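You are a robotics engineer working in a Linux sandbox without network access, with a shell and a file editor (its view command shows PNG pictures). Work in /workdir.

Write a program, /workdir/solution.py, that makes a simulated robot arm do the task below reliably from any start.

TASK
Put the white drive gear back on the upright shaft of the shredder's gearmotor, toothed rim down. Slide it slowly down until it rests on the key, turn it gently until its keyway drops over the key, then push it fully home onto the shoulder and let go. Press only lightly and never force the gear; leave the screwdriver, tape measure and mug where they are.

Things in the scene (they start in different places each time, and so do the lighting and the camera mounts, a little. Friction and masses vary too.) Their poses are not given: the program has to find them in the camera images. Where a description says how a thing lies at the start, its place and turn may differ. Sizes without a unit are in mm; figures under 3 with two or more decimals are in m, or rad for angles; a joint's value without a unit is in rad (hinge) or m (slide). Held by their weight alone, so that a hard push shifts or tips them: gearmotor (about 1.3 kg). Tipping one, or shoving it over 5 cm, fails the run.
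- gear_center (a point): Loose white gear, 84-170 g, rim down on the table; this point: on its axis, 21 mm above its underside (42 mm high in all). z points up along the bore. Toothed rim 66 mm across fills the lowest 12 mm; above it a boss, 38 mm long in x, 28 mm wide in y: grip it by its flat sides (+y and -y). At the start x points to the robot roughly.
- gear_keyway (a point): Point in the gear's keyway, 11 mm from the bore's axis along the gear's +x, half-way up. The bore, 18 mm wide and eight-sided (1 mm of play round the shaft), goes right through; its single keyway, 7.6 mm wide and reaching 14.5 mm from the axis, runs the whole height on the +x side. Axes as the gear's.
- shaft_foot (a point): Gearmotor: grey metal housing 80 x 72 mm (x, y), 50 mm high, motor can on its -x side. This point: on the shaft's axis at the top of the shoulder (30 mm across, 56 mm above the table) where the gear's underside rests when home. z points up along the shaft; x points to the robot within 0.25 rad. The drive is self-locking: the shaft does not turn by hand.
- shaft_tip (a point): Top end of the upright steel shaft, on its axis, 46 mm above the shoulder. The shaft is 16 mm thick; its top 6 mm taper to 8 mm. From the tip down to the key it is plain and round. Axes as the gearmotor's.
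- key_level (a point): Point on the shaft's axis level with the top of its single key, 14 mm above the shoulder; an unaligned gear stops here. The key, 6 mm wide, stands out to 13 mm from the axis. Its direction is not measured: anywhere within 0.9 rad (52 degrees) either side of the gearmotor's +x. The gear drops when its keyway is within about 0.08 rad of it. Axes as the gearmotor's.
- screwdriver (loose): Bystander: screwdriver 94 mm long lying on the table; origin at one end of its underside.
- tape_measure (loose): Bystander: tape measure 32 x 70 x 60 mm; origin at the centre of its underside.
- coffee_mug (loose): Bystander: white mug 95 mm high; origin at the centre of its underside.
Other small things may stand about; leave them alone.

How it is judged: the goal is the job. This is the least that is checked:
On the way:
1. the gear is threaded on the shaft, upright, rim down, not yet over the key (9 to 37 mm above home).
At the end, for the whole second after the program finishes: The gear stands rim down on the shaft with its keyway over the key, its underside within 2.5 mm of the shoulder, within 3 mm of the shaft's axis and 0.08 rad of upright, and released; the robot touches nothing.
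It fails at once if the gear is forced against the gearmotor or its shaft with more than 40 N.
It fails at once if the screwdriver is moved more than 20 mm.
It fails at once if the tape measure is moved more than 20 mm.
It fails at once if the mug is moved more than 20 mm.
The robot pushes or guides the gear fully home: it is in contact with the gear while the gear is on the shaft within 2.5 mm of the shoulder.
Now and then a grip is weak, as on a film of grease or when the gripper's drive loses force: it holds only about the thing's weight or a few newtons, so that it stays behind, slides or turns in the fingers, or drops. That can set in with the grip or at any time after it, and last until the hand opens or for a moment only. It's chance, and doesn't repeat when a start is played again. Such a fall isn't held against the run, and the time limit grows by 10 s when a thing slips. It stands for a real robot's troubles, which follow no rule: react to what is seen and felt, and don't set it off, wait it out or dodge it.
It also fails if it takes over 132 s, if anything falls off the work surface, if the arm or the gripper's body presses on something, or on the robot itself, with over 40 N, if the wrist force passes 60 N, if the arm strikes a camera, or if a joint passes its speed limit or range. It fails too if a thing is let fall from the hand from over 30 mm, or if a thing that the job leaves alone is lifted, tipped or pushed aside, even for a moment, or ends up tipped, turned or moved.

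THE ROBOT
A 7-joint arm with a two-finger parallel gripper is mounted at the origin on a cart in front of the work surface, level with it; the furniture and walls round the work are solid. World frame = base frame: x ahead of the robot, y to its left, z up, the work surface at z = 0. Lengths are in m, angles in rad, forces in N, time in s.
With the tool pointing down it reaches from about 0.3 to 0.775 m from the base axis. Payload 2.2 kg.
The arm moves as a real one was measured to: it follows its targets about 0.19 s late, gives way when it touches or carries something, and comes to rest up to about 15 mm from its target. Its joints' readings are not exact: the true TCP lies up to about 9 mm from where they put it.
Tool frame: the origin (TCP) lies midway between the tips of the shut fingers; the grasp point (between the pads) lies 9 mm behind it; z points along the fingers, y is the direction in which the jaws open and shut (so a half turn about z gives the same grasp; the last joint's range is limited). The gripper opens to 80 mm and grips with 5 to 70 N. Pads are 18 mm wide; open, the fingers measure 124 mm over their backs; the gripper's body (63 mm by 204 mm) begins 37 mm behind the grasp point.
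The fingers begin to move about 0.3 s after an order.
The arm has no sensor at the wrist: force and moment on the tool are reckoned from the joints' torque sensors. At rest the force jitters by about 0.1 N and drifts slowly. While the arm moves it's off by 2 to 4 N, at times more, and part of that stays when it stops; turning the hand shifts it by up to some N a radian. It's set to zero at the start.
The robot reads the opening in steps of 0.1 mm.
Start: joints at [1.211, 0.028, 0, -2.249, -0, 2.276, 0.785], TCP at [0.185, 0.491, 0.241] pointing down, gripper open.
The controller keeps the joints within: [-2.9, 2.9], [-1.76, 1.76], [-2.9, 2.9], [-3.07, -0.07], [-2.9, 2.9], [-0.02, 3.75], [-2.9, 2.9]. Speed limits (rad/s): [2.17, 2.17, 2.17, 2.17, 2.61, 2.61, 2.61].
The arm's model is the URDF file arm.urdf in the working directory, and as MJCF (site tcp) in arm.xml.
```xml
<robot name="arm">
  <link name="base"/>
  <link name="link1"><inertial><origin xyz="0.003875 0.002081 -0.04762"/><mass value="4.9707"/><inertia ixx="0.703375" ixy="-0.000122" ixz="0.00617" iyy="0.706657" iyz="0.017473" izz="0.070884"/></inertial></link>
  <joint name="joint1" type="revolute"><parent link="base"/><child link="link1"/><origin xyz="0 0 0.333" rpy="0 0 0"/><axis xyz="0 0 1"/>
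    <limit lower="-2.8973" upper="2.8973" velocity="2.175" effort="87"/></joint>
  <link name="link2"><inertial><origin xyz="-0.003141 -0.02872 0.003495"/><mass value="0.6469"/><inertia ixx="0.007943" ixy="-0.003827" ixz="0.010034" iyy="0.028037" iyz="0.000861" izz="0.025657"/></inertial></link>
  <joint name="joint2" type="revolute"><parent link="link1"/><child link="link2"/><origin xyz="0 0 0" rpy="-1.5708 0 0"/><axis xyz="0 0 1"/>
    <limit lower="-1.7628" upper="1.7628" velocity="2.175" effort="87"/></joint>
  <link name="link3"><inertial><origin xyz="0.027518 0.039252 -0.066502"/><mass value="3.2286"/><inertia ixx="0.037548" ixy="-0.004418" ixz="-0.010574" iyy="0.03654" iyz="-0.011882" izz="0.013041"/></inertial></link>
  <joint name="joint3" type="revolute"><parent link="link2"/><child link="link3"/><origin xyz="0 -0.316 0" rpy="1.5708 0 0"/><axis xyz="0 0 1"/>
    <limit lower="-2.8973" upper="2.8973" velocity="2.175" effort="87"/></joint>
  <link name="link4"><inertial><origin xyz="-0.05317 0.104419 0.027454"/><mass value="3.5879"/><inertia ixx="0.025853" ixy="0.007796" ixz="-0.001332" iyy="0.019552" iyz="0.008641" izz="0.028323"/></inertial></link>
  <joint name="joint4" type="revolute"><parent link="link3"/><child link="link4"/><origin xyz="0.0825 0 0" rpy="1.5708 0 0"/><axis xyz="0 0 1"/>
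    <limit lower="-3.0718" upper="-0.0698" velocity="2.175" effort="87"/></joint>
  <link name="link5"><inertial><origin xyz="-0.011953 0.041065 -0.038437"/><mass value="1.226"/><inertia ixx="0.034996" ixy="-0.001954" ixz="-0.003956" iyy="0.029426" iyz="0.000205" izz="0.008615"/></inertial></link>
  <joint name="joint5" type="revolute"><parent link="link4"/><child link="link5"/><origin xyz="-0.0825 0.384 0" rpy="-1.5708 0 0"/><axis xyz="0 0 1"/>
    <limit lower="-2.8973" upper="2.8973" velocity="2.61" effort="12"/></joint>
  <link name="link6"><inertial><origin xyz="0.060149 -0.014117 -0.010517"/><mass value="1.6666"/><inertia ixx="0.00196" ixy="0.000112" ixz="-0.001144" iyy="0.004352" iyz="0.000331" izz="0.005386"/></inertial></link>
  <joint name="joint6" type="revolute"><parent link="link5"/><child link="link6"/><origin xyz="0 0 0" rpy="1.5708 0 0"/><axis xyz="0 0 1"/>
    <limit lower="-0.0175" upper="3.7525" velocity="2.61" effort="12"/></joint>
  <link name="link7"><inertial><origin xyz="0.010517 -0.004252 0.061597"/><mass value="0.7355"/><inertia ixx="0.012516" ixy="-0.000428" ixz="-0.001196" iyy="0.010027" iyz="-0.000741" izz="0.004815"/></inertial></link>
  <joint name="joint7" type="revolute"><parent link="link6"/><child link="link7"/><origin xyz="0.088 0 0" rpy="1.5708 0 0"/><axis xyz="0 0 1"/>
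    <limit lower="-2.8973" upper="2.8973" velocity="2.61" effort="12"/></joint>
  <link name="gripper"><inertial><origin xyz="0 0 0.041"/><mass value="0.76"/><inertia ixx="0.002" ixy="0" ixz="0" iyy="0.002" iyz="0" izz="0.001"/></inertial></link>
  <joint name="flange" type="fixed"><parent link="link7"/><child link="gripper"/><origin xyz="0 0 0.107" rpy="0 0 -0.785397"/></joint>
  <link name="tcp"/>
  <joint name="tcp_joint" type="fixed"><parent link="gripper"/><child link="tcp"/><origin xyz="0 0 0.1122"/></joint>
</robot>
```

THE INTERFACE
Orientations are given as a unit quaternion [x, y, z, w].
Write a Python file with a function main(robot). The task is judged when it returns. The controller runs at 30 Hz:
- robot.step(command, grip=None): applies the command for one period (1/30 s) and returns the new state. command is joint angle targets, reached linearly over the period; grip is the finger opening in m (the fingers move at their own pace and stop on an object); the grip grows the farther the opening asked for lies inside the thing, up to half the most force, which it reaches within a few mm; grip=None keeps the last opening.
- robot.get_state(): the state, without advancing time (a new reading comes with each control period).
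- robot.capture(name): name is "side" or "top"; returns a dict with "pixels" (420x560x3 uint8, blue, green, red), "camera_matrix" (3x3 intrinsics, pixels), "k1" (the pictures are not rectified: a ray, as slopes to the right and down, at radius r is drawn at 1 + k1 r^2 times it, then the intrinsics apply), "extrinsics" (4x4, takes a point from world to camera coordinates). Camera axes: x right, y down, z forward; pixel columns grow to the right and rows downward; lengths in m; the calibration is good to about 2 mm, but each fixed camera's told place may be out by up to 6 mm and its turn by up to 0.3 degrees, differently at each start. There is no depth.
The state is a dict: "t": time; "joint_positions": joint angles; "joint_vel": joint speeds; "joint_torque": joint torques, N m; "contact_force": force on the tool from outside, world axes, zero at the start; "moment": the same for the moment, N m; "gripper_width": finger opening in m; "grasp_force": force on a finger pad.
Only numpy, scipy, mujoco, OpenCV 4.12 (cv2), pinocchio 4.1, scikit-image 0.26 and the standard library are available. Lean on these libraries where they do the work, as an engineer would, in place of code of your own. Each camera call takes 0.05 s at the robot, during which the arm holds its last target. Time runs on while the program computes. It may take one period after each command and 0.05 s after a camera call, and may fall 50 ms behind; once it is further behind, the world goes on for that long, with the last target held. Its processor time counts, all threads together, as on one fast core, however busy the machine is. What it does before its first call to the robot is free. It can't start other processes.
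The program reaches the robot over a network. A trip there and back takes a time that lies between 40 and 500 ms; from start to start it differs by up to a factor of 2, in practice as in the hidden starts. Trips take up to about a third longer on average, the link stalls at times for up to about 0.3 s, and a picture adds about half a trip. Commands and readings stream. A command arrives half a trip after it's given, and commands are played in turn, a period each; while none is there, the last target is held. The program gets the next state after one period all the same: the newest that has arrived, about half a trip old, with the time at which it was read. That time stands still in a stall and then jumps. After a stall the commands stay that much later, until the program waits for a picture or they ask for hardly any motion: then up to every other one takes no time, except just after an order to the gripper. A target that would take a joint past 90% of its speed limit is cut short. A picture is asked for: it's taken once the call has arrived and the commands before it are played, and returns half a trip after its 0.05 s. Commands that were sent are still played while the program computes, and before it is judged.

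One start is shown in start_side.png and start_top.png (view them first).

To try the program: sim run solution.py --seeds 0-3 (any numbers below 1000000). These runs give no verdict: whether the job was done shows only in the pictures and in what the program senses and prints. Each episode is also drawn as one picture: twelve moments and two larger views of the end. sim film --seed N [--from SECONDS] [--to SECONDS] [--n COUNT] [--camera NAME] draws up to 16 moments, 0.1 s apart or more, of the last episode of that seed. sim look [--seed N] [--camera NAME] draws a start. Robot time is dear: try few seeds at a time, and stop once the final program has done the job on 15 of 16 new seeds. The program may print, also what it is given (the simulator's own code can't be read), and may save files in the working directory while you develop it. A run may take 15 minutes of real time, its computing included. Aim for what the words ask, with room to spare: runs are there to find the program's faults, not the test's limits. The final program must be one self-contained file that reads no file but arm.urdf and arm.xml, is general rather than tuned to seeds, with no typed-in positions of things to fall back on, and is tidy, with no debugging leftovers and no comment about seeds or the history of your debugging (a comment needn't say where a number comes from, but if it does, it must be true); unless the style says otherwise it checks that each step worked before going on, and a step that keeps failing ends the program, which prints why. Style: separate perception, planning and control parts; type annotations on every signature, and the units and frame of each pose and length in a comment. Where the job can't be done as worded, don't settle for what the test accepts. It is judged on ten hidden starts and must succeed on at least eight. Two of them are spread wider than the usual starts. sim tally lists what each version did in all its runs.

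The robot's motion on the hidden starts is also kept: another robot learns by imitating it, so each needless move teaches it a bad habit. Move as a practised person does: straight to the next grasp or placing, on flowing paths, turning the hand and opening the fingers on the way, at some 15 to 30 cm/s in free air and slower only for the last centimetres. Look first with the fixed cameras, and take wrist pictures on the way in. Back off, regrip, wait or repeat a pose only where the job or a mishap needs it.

View /workdir/start_side.png

View /workdir/start_top.png

```bash
cd /workdir; ls -la; cat arm.xml; sim --help; nproc; python -V
```

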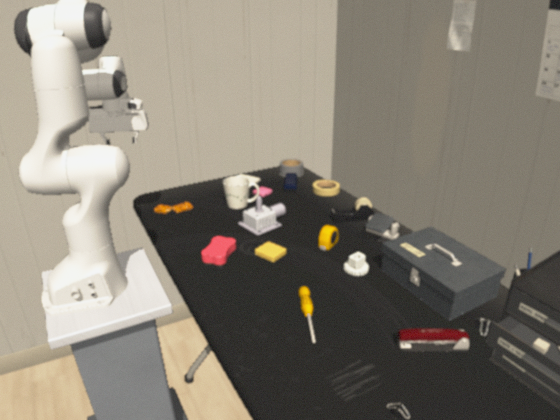

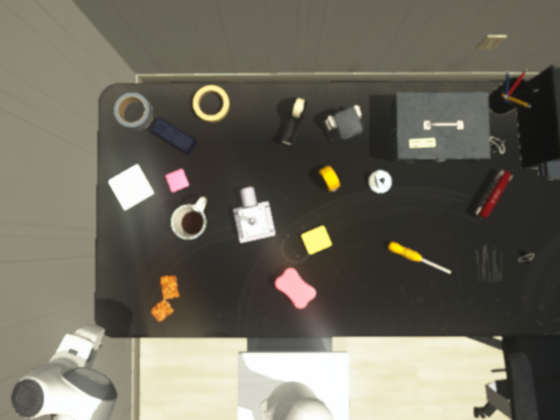

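```text
total 600
drwxr-xr-x  3 agent agent   4096 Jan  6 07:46 .
drwxr-xr-x 23 root  root    4096 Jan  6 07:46 ..
-rw-r--r--  1 agent agent   3571 Jan  1  1970 arm.urdf
-rw-r--r--  1 agent agent   2543 Jan  1  1970 arm.xml
drwxr-xr-x  2 agent agent   4096 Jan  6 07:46 pics
-rw-r--r--  1 agent agent 365189 Jan  1  1970 start_side.png
-rw-r--r--  1 agent agent 224221 Jan  1  1970 start_top.png
<mujoco model="arm">
  <compiler angle="radian" eulerseq="XYZ"/>
  <worldbody>
    <body name="link1" pos="0 0 0.333" euler="0 0 0">
      <joint name="joint1" axis="0 0 1" range="-2.8973 2.8973" armature="0.187"/>
      <inertial pos="0.003875 0.002081 -0.04762" mass="4.9707" fullinertia="0.703375 0.706657 0.070884 -0.000122 0.00617 0.017473"/>
      <body name="link2" pos="0 0 0" euler="-1.5708 0 0">
        <joint name="joint2" axis="0 0 1" range="-1.7628 1.7628" armature="0.0886"/>
        <inertial pos="-0.003141 -0.02872 0.003495" mass="0.6469" fullinertia="0.007943 0.028037 0.025657 -0.003827 0.010034 0.000861"/>
        <body name="link3" pos="0 -0.316 0" euler="1.5708 0 0">
          <joint name="joint3" axis="0 0 1" range="-2.8973 2.8973" armature="0.0942"/>
          <inertial pos="0.027518 0.039252 -0.066502" mass="3.2286" fullinertia="0.037548 0.03654 0.013041 -0.004418 -0.010574 -0.011882"/>
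          <body name="link4" pos="0.0825 0 0" euler="1.5708 0 0">
            <joint name="joint4" axis="0 0 1" range="-3.0718 -0.0698" armature="0.119"/>
            <inertial pos="-0.05317 0.104419 0.027454" mass="3.5879" fullinertia="0.025853 0.019552 0.028323 0.007796 -0.001332 0.008641"/>
            <body name="link5" pos="-0.0825 0.384 0" euler="-1.5708 0 0">
              <joint name="joint5" axis="0 0 1" range="-2.8973 2.8973" armature="0.0706"/>
              <inertial pos="-0.011953 0.041065 -0.038437" mass="1.226" fullinertia="0.034996 0.029426 0.008615 -0.001954 -0.003956 0.000205"/>
              <body name="link6" pos="0 0 0" euler="1.5708 0 0">
                <joint name="joint6" axis="0 0 1" range="-0.0175 3.7525" armature="0.0382"/>
                <inertial pos="0.060149 -0.014117 -0.010517" mass="1.6666" fullinertia="0.00196 0.004352 0.005386 0.000112 -0.001144 0.000331"/>
                <body name="link7" pos="0.088 0 0" euler="1.5708 0 0">
                  <joint name="joint7" axis="0 0 1" range="-2.8973 2.8973" armature="0.0348"/>
                  <inertial pos="0.010517 -0.004252 0.061597" mass="0.7355" fullinertia="0.012516 0.010027 0.004815 -0.000428 -0.001196 -0.000741"/>
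                  <body name="gripper" pos="0 0 0.107" euler="0 0 -0.785397">
                    <inertial pos="0 0 0.041" mass="0.76" diaginertia="0.002 0.002 0.001"/>
                    <site name="tcp" pos="0 0 0.1122"/>
                  </body>
                </body>
              </body>
            </body>
          </body>
        </body>
      </body>
    </body>
  </worldbody>
</mujoco>usage: sim [-h] {run,look,film,tally} ...

positional arguments:
  {run,look,film,tally}

options:
  -h, --help            show this help message and exit
4
Python 3.13.15
```

```bash
cd /workdir; for c in run look film tally; do sim $c --help; done; ls pics; sim tally
```

```text
usage: sim run [-h] [--seeds SEEDS] [--film] program

positional arguments:
  program

options:
  -h, --help     show this help message and exit
  --seeds SEEDS
  --film
usage: sim look [-h] [--seed SEED] [--camera CAMERA]

options:
  -h, --help       show this help message and exit
  --seed SEED
  --camera CAMERA
usage: sim film [-h] [--seed SEED] [--from START] [--to STOP] [--n N]
                [--camera CAMERA]

options:
  -h, --help       show this help message and exit
  --seed SEED
  --from START
  --to STOP
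  --n N
  --camera CAMERA
usage: sim tally [-h] [program]

positional arguments:
  program

options:
  -h, --help  show this help message and exit
no runs yet
```

```bash
cd /workdir; mkdir -p data; cat > grab.py <<'E'
import pickle, time, numpy as np, os
def main(robot):
    s=robot.get_state(); print(s)
    out=[]
    for i in range(3):
        for n in ("top","side"):
            c=robot.capture(n); out.append((n,c)); print(robot.get_state()['t'])
    for n,c in out[:2]: print(n,{k:v for k,v in c.items() if k!='pixels'})
    k=len(os.listdir('data'))
    pickle.dump(out,open(f'data/g{k}_{int(abs(out[0][1]["extrinsics"][0,3])*1e6)}.pkl','wb'))
E
time sim run grab.py --seeds 0-3; ls data pics; time sim look --seed 5; ls pics
```

```text
seed 0: ran (5.37 s)
  peaks (forces smoothed over 0.04 s; joint_speed as a share of its limit): {'wrist_N': 0.06, 'joint_speed': 0.0}
  printed:
    {'t': 0.0, 'joint_positions': array([ 1.21089768e+00,  3.05272434e-02,  1.04608913e-04, -2.24948927e+00,
           -2.34297786e-08,  2.27616228e+00,  7.85404528e-01]), 'joint_vel': array([-0.00161367, -0.00060875, -0.00118295, -0.00052661,  0.00066759,
            0.00272042,  0.00028242]), 'joint_torque': array([ -0.0454843 , -29.80008651,   0.05029581,  21.21804578,
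             0.47013995,   2.37978906,   0.07071169]), 'contact_force': array([0., 0., 0.]), 'moment': array([-0.00272315, -0.00176144, -0.00409605]), 'grasp_force': 0.0, 'gripper_width': 0.080475}
    0.4417
    1.0667
    1.7417
    2.4583
    3.0917
    3.825
    top {'camera_matrix': array([[486.85728007,   0.        , 279.1119174 ],
           [  0.        , 486.85728007, 213.06563933],
           [  0.        ,   0.        ,   1.        ]]), 'k1': -0.021191539443344773, 'extrinsics': array([[ 2.69134994e-03, -9.99995351e-01,  1.43352494e-03,
             3.60764083e-02],
           [-9.98749571e-01, -2.75955430e-03, -4.99167262e-02,
             5.53104830e-01],
           [ 4.99204500e-02, -1.29738904e-03, -9.98752354e-01,
             1.37482367e+00],
           [ 0.00000000e+00,  0.00000000e+00,  0.00000000e+00,
             1.00000000e+00]])}
    side {'camera_matrix': array([[437.59030167,   0.        , 277.05372701],
           [  0.        , 437.59030167, 209.12069736],
           [  0.        ,   0.        ,   1.        ]]), 'k1': -0.1357482373326578, 'extrinsics': array([[ 0.87700546, -0.48000339, -0.02140487, -0.45990164],
           [-0.22595356, -0.37270082, -0.90002172,  0.20348351],
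           [ 0.42403586,  0.79416047, -0.43531913,  1.11563911],
           [ 0.        ,  0.        ,  0.        ,  1.        ]])}
seed 1: ran (4.2 s)
  peaks (forces smoothed over 0.04 s; joint_speed as a share of its limit): {'wrist_N': 0.06, 'joint_speed': 0.0}
  printed:
    {'t': 0.0, 'joint_positions': array([ 1.21090063e+00,  3.05299508e-02,  1.00488892e-04, -2.24949222e+00,
            8.11121068e-07,  2.27617009e+00,  7.85398689e-01]), 'joint_vel': array([-1.37598197e-03, -5.12084840e-06,  1.91809653e-03,  8.79520503e-04,
            8.71617325e-04,  1.48665759e-03,  7.48088319e-04]), 'joint_torque': array([ -0.03909928, -29.75257586,   0.07313592,  21.27460192,
             0.51246185,   2.39803648,   0.0699678 ]), 'contact_force': array([0., 0., 0.]), 'moment': array([ 0.00404203, -0.00924797,  0.00273611]), 'grasp_force': 0.0, 'gripper_width': 0.080475}
    0.3333
    0.7917
    1.3083
    1.8083
    2.2417
    2.7583
    top {'camera_matrix': array([[486.85728007,   0.        , 279.1119174 ],
           [  0.        , 486.85728007, 213.06563933],
           [  0.        ,   0.        ,   1.        ]]), 'k1': -0.021191539443344773, 'extrinsics': array([[-0.01931561, -0.99979524,  0.00603147,  0.02960708],
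           [-0.99949205,  0.0191561 , -0.02546916,  0.51822485],
           [ 0.02534841, -0.00652036, -0.99965741,  1.38363592],
           [ 0.        ,  0.        ,  0.        ,  1.        ]])}
    side {'camera_matrix': array([[437.59030167,   0.        , 277.05372701],
           [  0.        , 437.59030167, 209.12069736],
           [  0.        ,   0.        ,   1.        ]]), 'k1': -0.1357482373326578, 'extrinsics': array([[ 0.88302626, -0.46922922, -0.00941116, -0.46951976],
           [-0.22593963, -0.40744107, -0.8848407 ,  0.18420299],
           [ 0.41135861,  0.78346392, -0.46579864,  1.1240597 ],
           [ 0.        ,  0.        ,  0.        ,  1.        ]])}
seed 2: ran (4.42 s)
  peaks (forces smoothed over 0.04 s; joint_speed as a share of its limit): {'wrist_N': 0.06, 'joint_speed': 0.0}
  printed:
    {'t': 0.0, 'joint_positions': array([ 1.21090461e+00,  3.05300520e-02,  1.02388973e-04, -2.24948955e+00,
           -2.40307644e-06,  2.27617246e+00,  7.85400658e-01]), 'joint_vel': array([ 0.00102495,  0.00064339,  0.00113724, -0.00171157,  0.00067097,
            0.00065731,  0.00024565]), 'joint_torque': array([-4.63414143e-02, -2.97961853e+01,  2.12746755e-03,  2.12175276e+01,
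            4.83156009e-01,  2.38301354e+00,  1.93213877e-02]), 'contact_force': array([0., 0., 0.]), 'moment': array([ 0.00101797,  0.00531082, -0.00289247]), 'grasp_force': 0.0, 'gripper_width': 0.080475}
    0.3583
    0.875
    1.375
    1.925
    2.45
    2.9667
    top {'camera_matrix': array([[486.85728007,   0.        , 279.1119174 ],
           [  0.        , 486.85728007, 213.06563933],
           [  0.        ,   0.        ,   1.        ]]), 'k1': -0.021191539443344773, 'extrinsics': array([[-0.02943734, -0.99955731, -0.00431477,  0.04113815],
           [-0.99842779,  0.02960952, -0.04759445,  0.53619158],
           [ 0.04770113,  0.00290693, -0.99885742,  1.40095451],
           [ 0.        ,  0.        ,  0.        ,  1.        ]])}
    side {'camera_matrix': array([[437.59030167,   0.        , 277.05372701],
           [  0.        , 437.59030167, 209.12069736],
           [  0.        ,   0.        ,   1.        ]]), 'k1': -0.1357482373326578, 'extrinsics': array([[ 0.8848778 , -0.46551431, -0.01696179, -0.46747618],
           [-0.2141429 , -0.37417924, -0.90229303,  0.22506921],
           [ 0.41368357,  0.80205132, -0.43078949,  1.11909643],
           [ 0.        ,  0.        ,  0.        ,  1.        ]])}
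seed 3: ran (3.88 s)
  peaks (forces smoothed over 0.04 s; joint_speed as a share of its limit): {'wrist_N': 0.06, 'joint_speed': 0.0}
  printed:
    {'t': 0.0, 'joint_positions': array([ 1.21090175e+00,  3.05295204e-02,  9.94382447e-05, -2.24948989e+00,
            4.78728304e-06,  2.27616854e+00,  7.85401589e-01]), 'joint_vel': array([ 1.76519075e-04,  9.64182525e-04, -1.57591871e-04, -1.33312719e-03,
           -1.16503575e-04, -7.36085779e-04,  3.36895158e-05]), 'joint_torque': array([ 1.89429769e-03, -2.97758966e+01,  2.69322639e-02,  2.11741383e+01,
            4.81920818e-01,  2.41058992e+00,  7.98834771e-02]), 'contact_force': array([0., 0., 0.]), 'moment': array([-0.00269014, -0.00373979, -0.00571878]), 'grasp_force': 0.0, 'gripper_width': 0.080475}
    0.3083
    0.7167
    1.1333
    1.5667
    2.0167
    2.4417
    top {'camera_matrix': array([[486.85728007,   0.        , 279.1119174 ],
           [  0.        , 486.85728007, 213.06563933],
           [  0.        ,   0.        ,   1.        ]]), 'k1': -0.021191539443344773, 'extrinsics': array([[-0.01252363, -0.99991732, -0.00291634,  0.0309581 ],
           [-0.99936796,  0.01261369, -0.03323522,  0.53160752],
           [ 0.03326926,  0.00249827, -0.9994433 ,  1.40299063],
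           [ 0.        ,  0.        ,  0.        ,  1.        ]])}
    side {'camera_matrix': array([[437.59030167,   0.        , 277.05372701],
           [  0.        , 437.59030167, 209.12069736],
           [  0.        ,   0.        ,   1.        ]]), 'k1': -0.1357482373326578, 'extrinsics': array([[ 0.88765755, -0.45966153,  0.02784504, -0.47236333],
           [-0.18310418, -0.4077828 , -0.89453119,  0.17702521],
           [ 0.42253631,  0.78893882, -0.44613743,  1.12618455],
           [ 0.        ,  0.        ,  0.        ,  1.        ]])}
4 run
data:
g0_30958.pkl
g1_41138.pkl
g2_29607.pkl
g3_36076.pkl

pics:
picture: /workdir/pics/look_1.png
look_1.png

real	0m9.582s
user	0m0.032s
sys	0m0.000s

real	0m2.564s
user	0m0.027s
sys	0m0.007s
```

```bash
cd /workdir; ls pics; cat > view.py <<'E'
import pickle,glob,cv2,numpy as np
fs=sorted(glob.glob('data/g*.pkl'))
rows=[]
for f in fs:
    d=pickle.load(open(f,'rb'))
    rows.append(np.hstack([d[0][1]['pixels'],d[1][1]['pixels']]))
    print(np.std(d[0][1]['pixels'].astype(float)-d[2][1]['pixels'])/1.41)
cv2.imwrite('all.png',np.vstack(rows))
E
python view.py
```

View /workdir/all.png

View /workdir/pics/look_1.png

```text
look_1.png
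0.4688509851317072
0.4785440004336158
0.4784917473598552
0.4679340168894273
```

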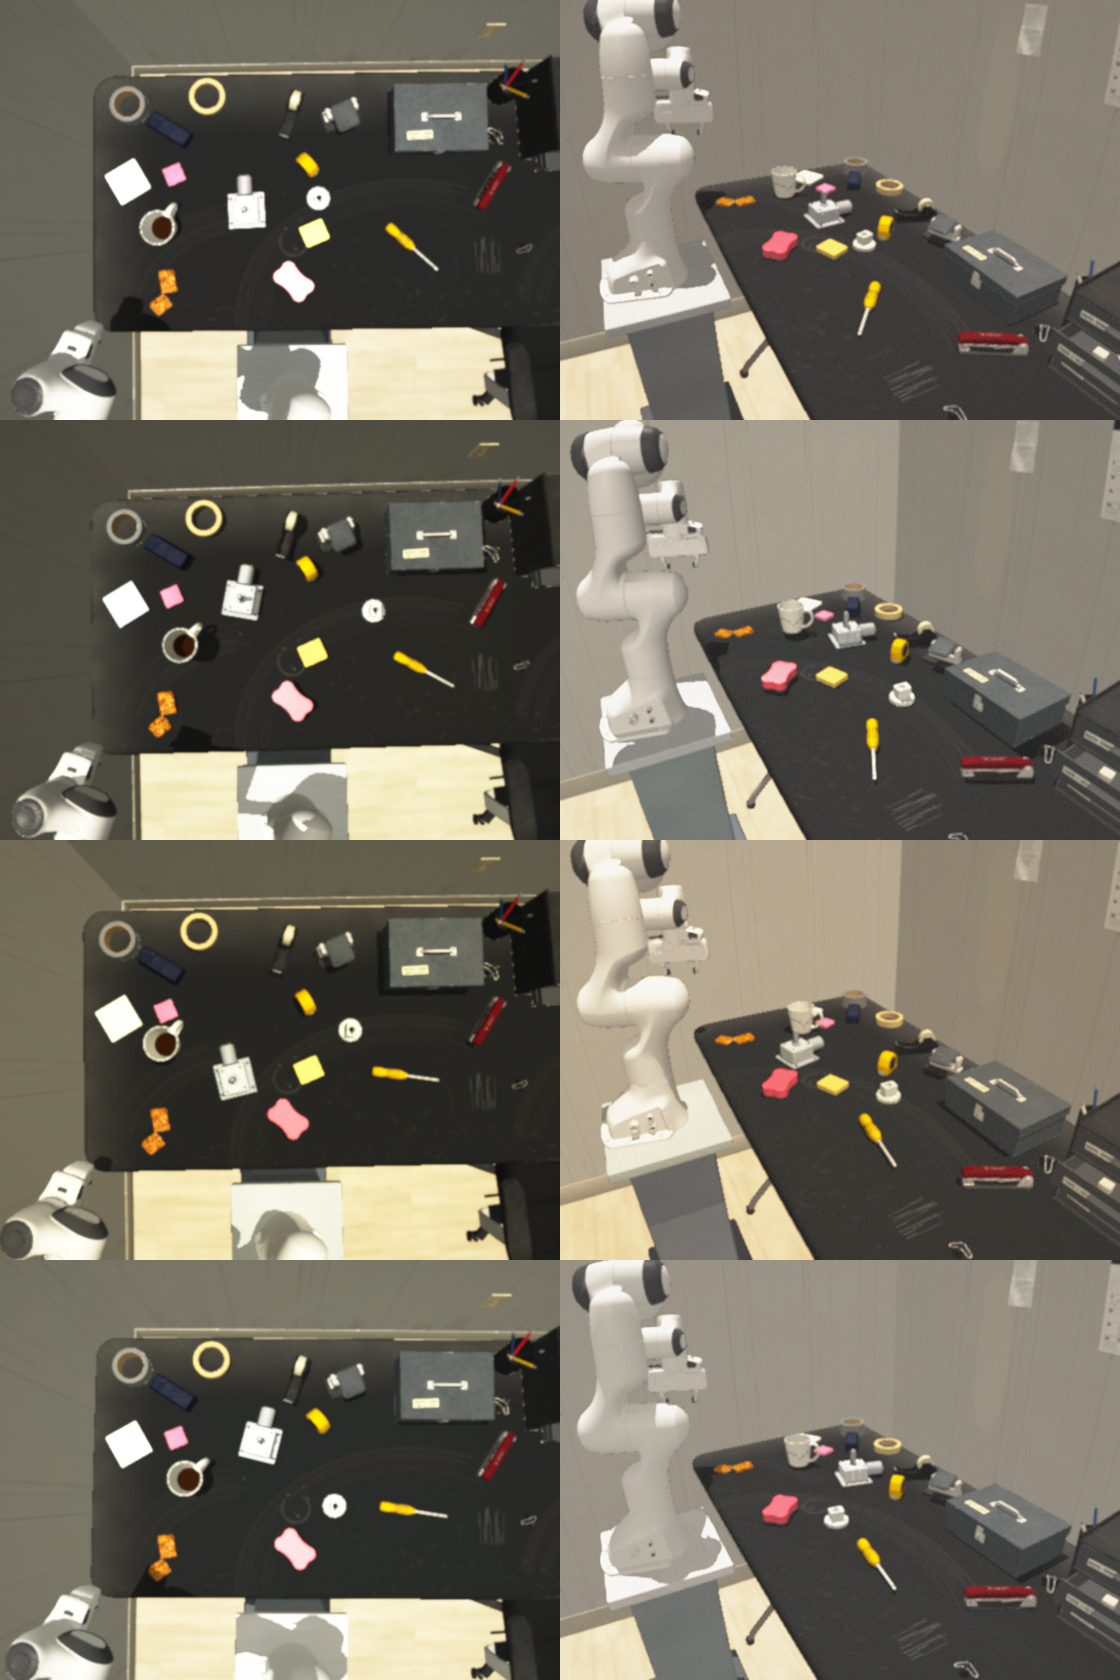

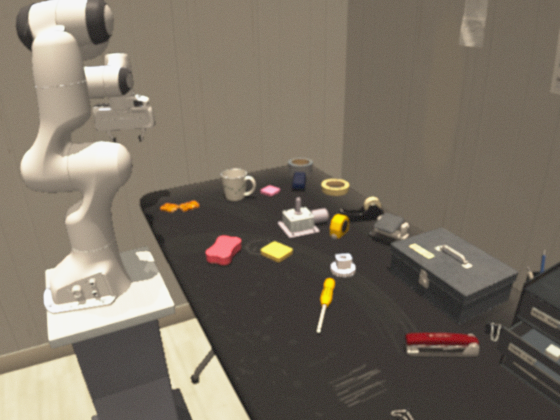

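```bash
cd /workdir; cat > view.py <<'E'
import pickle,glob,cv2,numpy as np
fs=sorted(glob.glob('data/g*.pkl'))
P=[[(318,198),(246,205),(304,241),(266,212)],[(373,190),(243,175),(342,274),(290,214)],[(350,190),(235,235),(328,251),(238,211)],[(334,245),(261,180),(276,257),(296,211)]]
rows=[]
for f,p in zip(fs,P):
    d=pickle.load(open(f,'rb'))
    r=[]
    for i,(u,v) in enumerate(p):
        im=d[i//2][1]['pixels']; h=[18,32,18,32][i]
        r.append(cv2.resize(im[v-h:v+h,u-h:u+h],(400,400),interpolation=cv2.INTER_CUBIC))
    rows.append(np.hstack(r))
cv2.imwrite('all.png',np.vstack(rows))
E
python view.py
```

View /workdir/all.png

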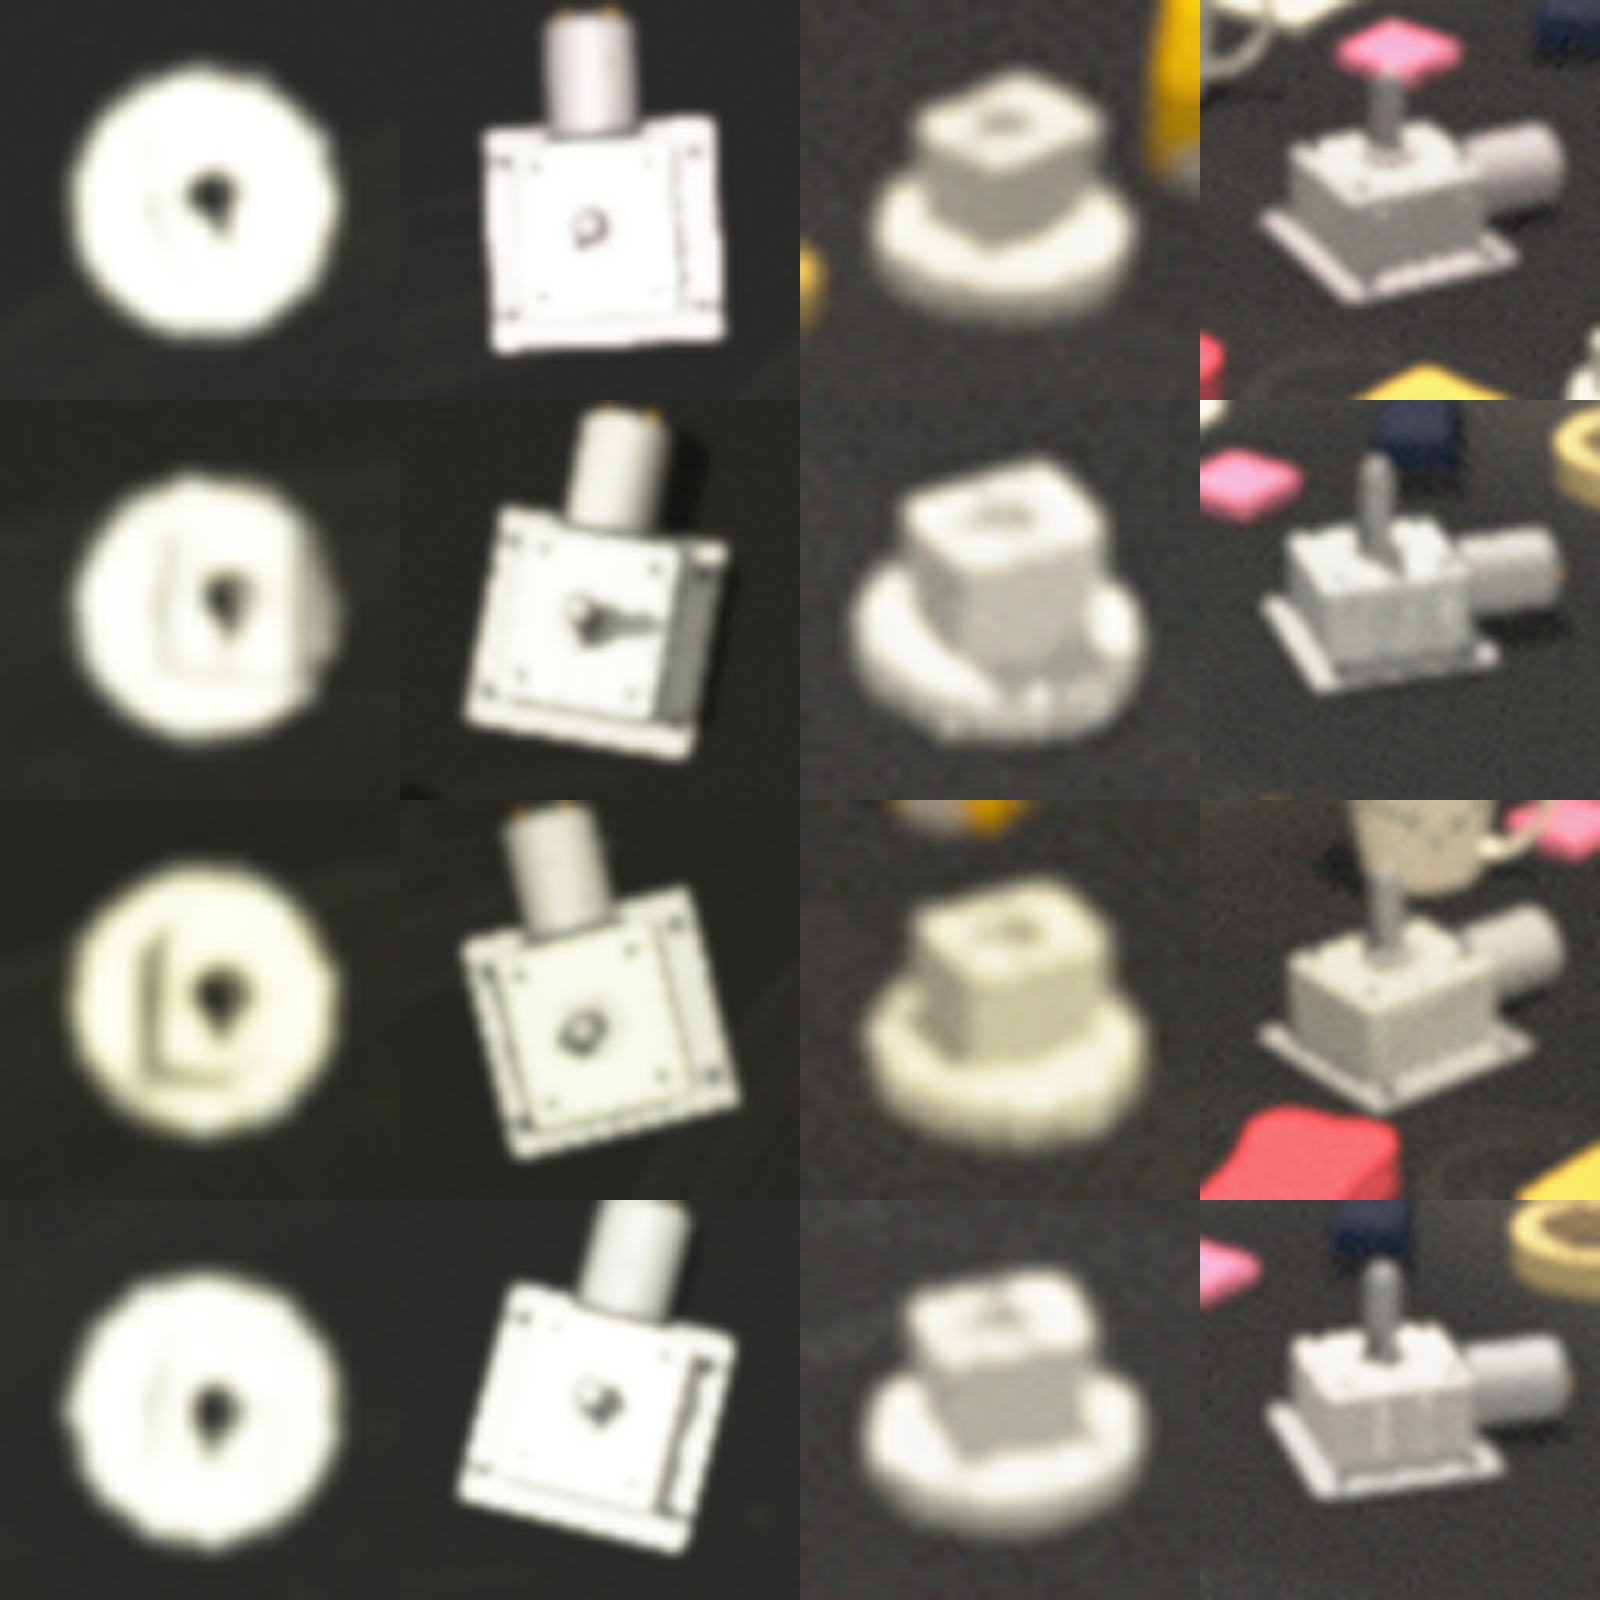

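```bash
cd /workdir; mkdir -p looks; for s in $(seq 10 25); do p=$(sim look --seed $s --camera top | awk '{print $2}'); cp $p looks/top_$s.png; done; python - <<'E'
import cv2,numpy as np
ims=[cv2.imread(f'looks/top_{s}.png') for s in range(10,26)]
print(ims[0].shape)
ims=[i[60:345,80:540] for i in ims]
cv2.imwrite('all.png',np.vstack([np.hstack(ims[i:i+4]) for i in range(0,16,4)]))
E
```

View /workdir/all.png

```text
(420, 560, 3)
```

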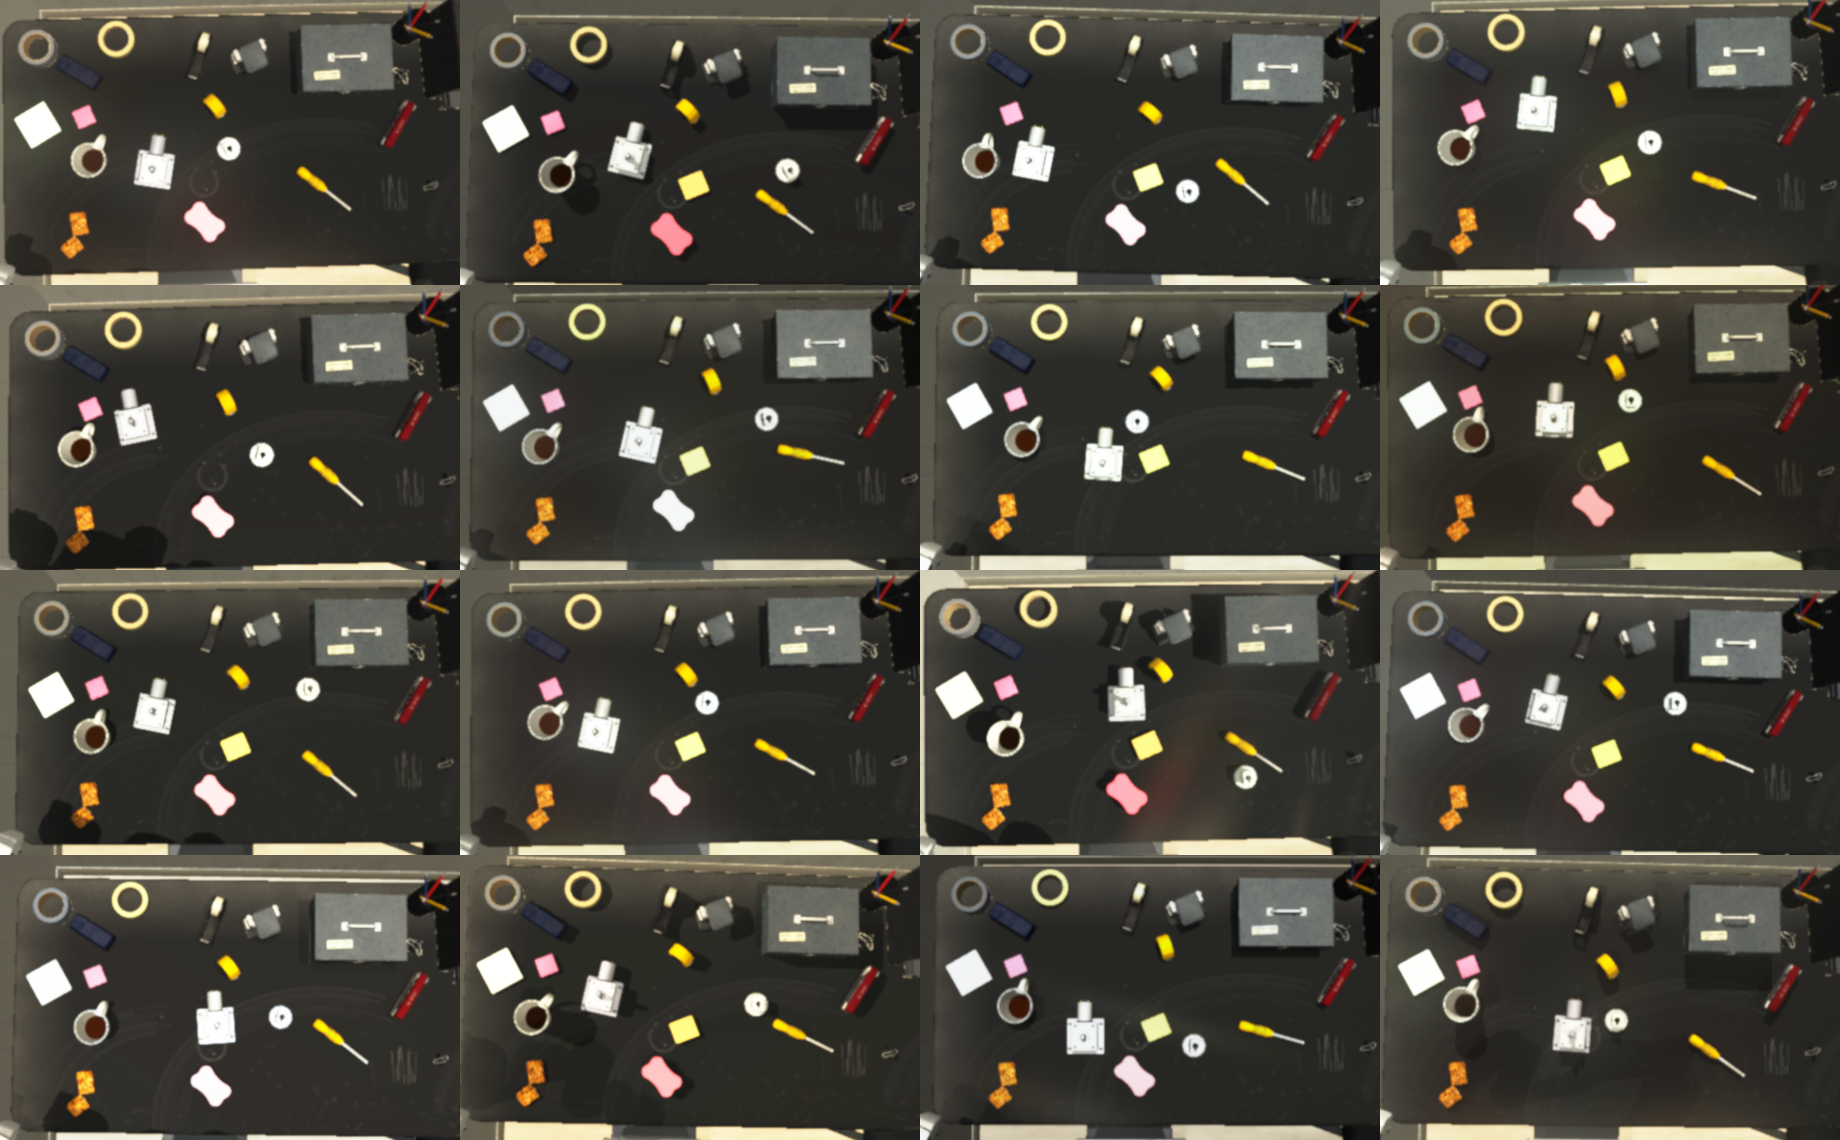

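```bash
cd /workdir; cat > proto.py <<'E'
import numpy as np, cv2, pickle, glob, time
from scipy.optimize import least_squares
class Cam:
    def __init__(s,c):
        s.K=c['camera_matrix'];s.k1=c['k1'];s.R=c['extrinsics'][:3,:3];s.t=c['extrinsics'][:3,3];s.c=-s.R.T@s.t
        s.img=c['pixels'];s.g=c['pixels'].astype(np.float32).mean(2)
    def proj(s,P):
        p=P@s.R.T+s.t;x=p[...,:2]/p[...,2:];x=x*(1+s.k1*(x*x).sum(-1,keepdims=True))
        return x*s.K[0,0]+s.K[:2,2]
    def back(s,uv,z):
        d=(np.array(uv,float)-s.K[:2,2])/s.K[0,0];x=d.copy()
        for _ in range(8):x=d/(1+s.k1*x@x)
        r=s.R.T@np.r_[x,1];return s.c+r*(z-s.c[2])/r[2]
def prism(poly,z0,z1,name,groups=None,M=None):
    n=len(poly);lo=np.c_[poly,np.full(n,z0)];hi=np.c_[poly,np.full(n,z1)]
    F=[(f'{name}{i*(groups or n)//n}',np.array([lo[i],lo[(i+1)%n],hi[(i+1)%n],hi[i]])) for i in range(n)]+[(name+'b',lo[::-1]),(name+'t',hi)]
    if M is not None:F=[(l,M(v)) for l,v in F]
    return F
def rect(a,b,x=0,y=0):return np.array([[a,b],[-a,b],[-a,-b],[a,-b]])+[x,y]
def circ(r,n=16,x=0,y=0):t=np.arange(n)*2*np.pi/n;return np.c_[x+r*np.cos(t),y+r*np.sin(t)]
def gear(d):
    F=prism(circ(d[0],24),0,.012,'rim',8)
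    c=circ(d[0],24)
    for i in range(8):F.append((f'sec{i}',np.c_[np.vstack([[0,0],c[np.arange(3*i,3*i+4)%24]]),np.full(5,.012)]))
    F+=prism(rect(.019,.014),.012,.042,'boss')
    F+=[('bore',np.c_[circ(.0095,8),np.full(8,.042)]),('bore',np.c_[rect(.004,.0038,.0105),np.full(4,.042)])]
    return F
def motor(d):
    a,b,t,r,l,h,ox,oy,px=d
    F=prism(rect(a,b,px,oy),0,t,'pl')
    for i,(x,y,u,v) in enumerate([(px,oy+(b+.036)/2,a,(b-.036)/2),(px,oy-(b+.036)/2,a,(b-.036)/2)]):F.append((f'pls{i}',np.c_[rect(u,v,x,y),np.full(4,t)]))
    F+=prism(circ(r,16),-l,-.04+ox,'can',8,lambda v:np.c_[v[:,2],v[:,0]+oy,v[:,1]+h])
    F+=prism(rect(.04,.036,ox,oy),t,.05,'h')
    F+=prism(circ(.015,12),.05,.056,'sh',2)
    F+=prism(circ(.008,12),.056,.099,'shaft',4)
    return F
S=6
def basis(cam,F,pose,box,sig):
    x,y,z,a=pose;R=np.array([[np.cos(a),-np.sin(a),0],[np.sin(a),np.cos(a),0],[0,0,1]])
    u0,v0,u1,v1=box;L=np.zeros(((v1-v0)*S,(u1-u0)*S),np.uint8);names={}
    V=cam.proj(np.vstack([v for _,v in F])@R.T+[x,y,z]);k=0
    for l,v in F:
        p=V[k:k+len(v)];k+=len(v);names.setdefault(l,len(names)+1)
        if (p[:,0]*np.roll(p[:,1],-1)-p[:,1]*np.roll(p[:,0],-1)).sum()<0:
            cv2.fillConvexPoly(L,np.round((((p-[u0,v0])+.5)*S-.5)*16).astype(np.int32),names[l],8,4)
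    B=[cv2.GaussianBlur(cv2.resize((L==i).astype(np.float32),(u1-u0,v1-v0),interpolation=cv2.INTER_AREA),(0,0),sig).ravel() for i in range(len(names)+1)]
    return np.array(B).T
def resid(cam,F,pose,box,sig,w=None):
    B=basis(cam,F,pose,box,sig);I=cam.g[box[1]:box[3],box[0]:box[2]].ravel()
    if w is None:w=np.ones(len(I))
    c=np.linalg.solve((B.T*w)@B+.02*np.eye(B.shape[1]),(B.T*w)@I+.02*170);return B@c-I,B@c
def getbox(cam,F,pose):
    x,y,z,a=pose;R=np.array([[np.cos(a),-np.sin(a),0],[np.sin(a),np.cos(a),0],[0,0,1]])
    V=cam.proj(np.vstack([v for _,v in F])@R.T+[x,y,z]);return (*(V.min(0)-5).astype(int),*(V.max(0)+6).astype(int))
def gn(f,p,steps,it=12):
    p=np.array(p,float);w=None
    for k in range(it):
        r=f(p,w);w=1/(1+(r/(40 if k<3 else 15))**2);r=f(p,w)
        J=np.array([(f(p+s*e,w)-f(p-s*e,w))/2 for s,e in zip(steps,np.eye(len(p)))]).T
        p-=np.clip(np.linalg.solve((J.T*w)@J+5*np.eye(len(p)),(J.T*w)@r)*1.3,-4,4)*steps
    return p,w
if __name__=='__main__':
  P=[[(318,198),(246,210),(304,243),(266,214)],[(373,190),(243,180),(342,276),(290,216)],[(350,190),(235,240),(328,253),(238,213)],[(334,245),(261,184),(276,259),(294,213)]]
  Y=[.03,-.15,.22,-.22];rows=[]
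  for f,p,yw in zip(sorted(glob.glob('data/g*.pkl')),P,Y):
    d=pickle.load(open(f,'rb'));row=[]
    for i,uv in enumerate(p):
        cam=Cam(d[i//2][1]);isg=i%2==0
        c=cam.back(uv,.015 if isg else .03)
        mk=gear if isg else motor
        d0=[.032] if isg else [.052,.05,.005,.02,.105,.026,0,0,0]
        p0=[c[0],c[1],np.pi+(0 if isg else yw),1.0,*d0]
        box=getbox(cam,mk(d0),[c[0],c[1],0,p0[2]])
        fn=lambda q,w:resid(cam,mk(q[4:]),[q[0],q[1],0,q[2]],box,q[3],w)[0]
        q,w=gn(fn,p0,np.array([.001,.001,.04 if isg else .02,.1]+[.0007]*len(d0)),20)
        r,m=resid(cam,mk(q[4:]),[q[0],q[1],0,q[2]],box,q[3],w)
        print(i,np.round(q[:2]*1e3,1),np.round([q[2]-np.pi,q[3]],3),np.round(q[4:]*1e3,1),np.round(r.std(),1))
        sh=(box[3]-box[1],box[2]-box[0])
        row+=[cv2.resize(a.reshape(sh),(200,200),interpolation=cv2.INTER_CUBIC) for a in (m,128+3*r)]
    rows.append(np.hstack(row))
  cv2.imwrite('all.png',np.vstack(rows))
E
OMP_NUM_THREADS=1 python proto.py
```

View /workdir/all.png

```text
0 [574.5 -88.6] [0.178 0.857] [34.5] 12.8
1 [540.  118.2] [0.041 0.859] [51.6 53.8  1.1 20.7 98.8 37.4 -2.1 -2.2 -2.4] 8.3
2 [574.4 -89.8] [0.271 1.172] [32.7] 10.6
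3 [543.3 123.1] [0.045 1.145] [50.2 53.4  5.8 25.9 91.7 21.9  3.7 11.3  4.5] 21.1
0 [ 595.8 -251.1] [-0.037  0.93 ] [33.6] 9.6
1 [632.2 125. ] [-0.201  1.131] [ 49.6  53.2  12.9  22.7 104.7  11.5  -5.   -6.7  -5.1] 12.8
2 [ 596.6 -241.5] [-0.081  1.003] [33.1] 8.5
3 [622.3 108.6] [-0.182  1.224] [ 50.5  73.6  -4.6  27.6 106.7  18.6 -10.3 -35.8 -14.5] 26.3
0 [ 581.3 -183. ] [-0.102  0.974] [33.7] 8.9
1 [446.4 149.1] [0.222 0.948] [50.1 51.1 35.6 20.3 97.8 57.9 -4.3  3.6 -2.8] 8.2
2 [ 586.2 -197.9] [-0.065  1.024] [33.] 6.5
3 [456.  139.6] [0.192 0.912] [54.3 74.5 -8.8 24.3 86.7 27.9  4.5 11.1 -8.7] 32.5
0 [ 461.4 -118.8] [-0.209  0.878] [34.2] 11.6
1 [643.4  90.3] [-0.247  0.958] [51.3 53.7 25.6 21.8 91.9 47.2  1.3  0.5  4.6] 8.0
2 [ 454.6 -121.7] [-0.176  1.08 ] [32.9] 8.3
3 [629.2  83.6] [-0.244  0.933] [51.7 67.  -7.4 26.2 96.7 22.  -2.  -1.9 -7.5] 21.4
[ WARN:0@18.870] global loadsave.cpp:1063 imwrite_ Unsupported depth image for selected encoder is fallbacked to CV_8U.
```

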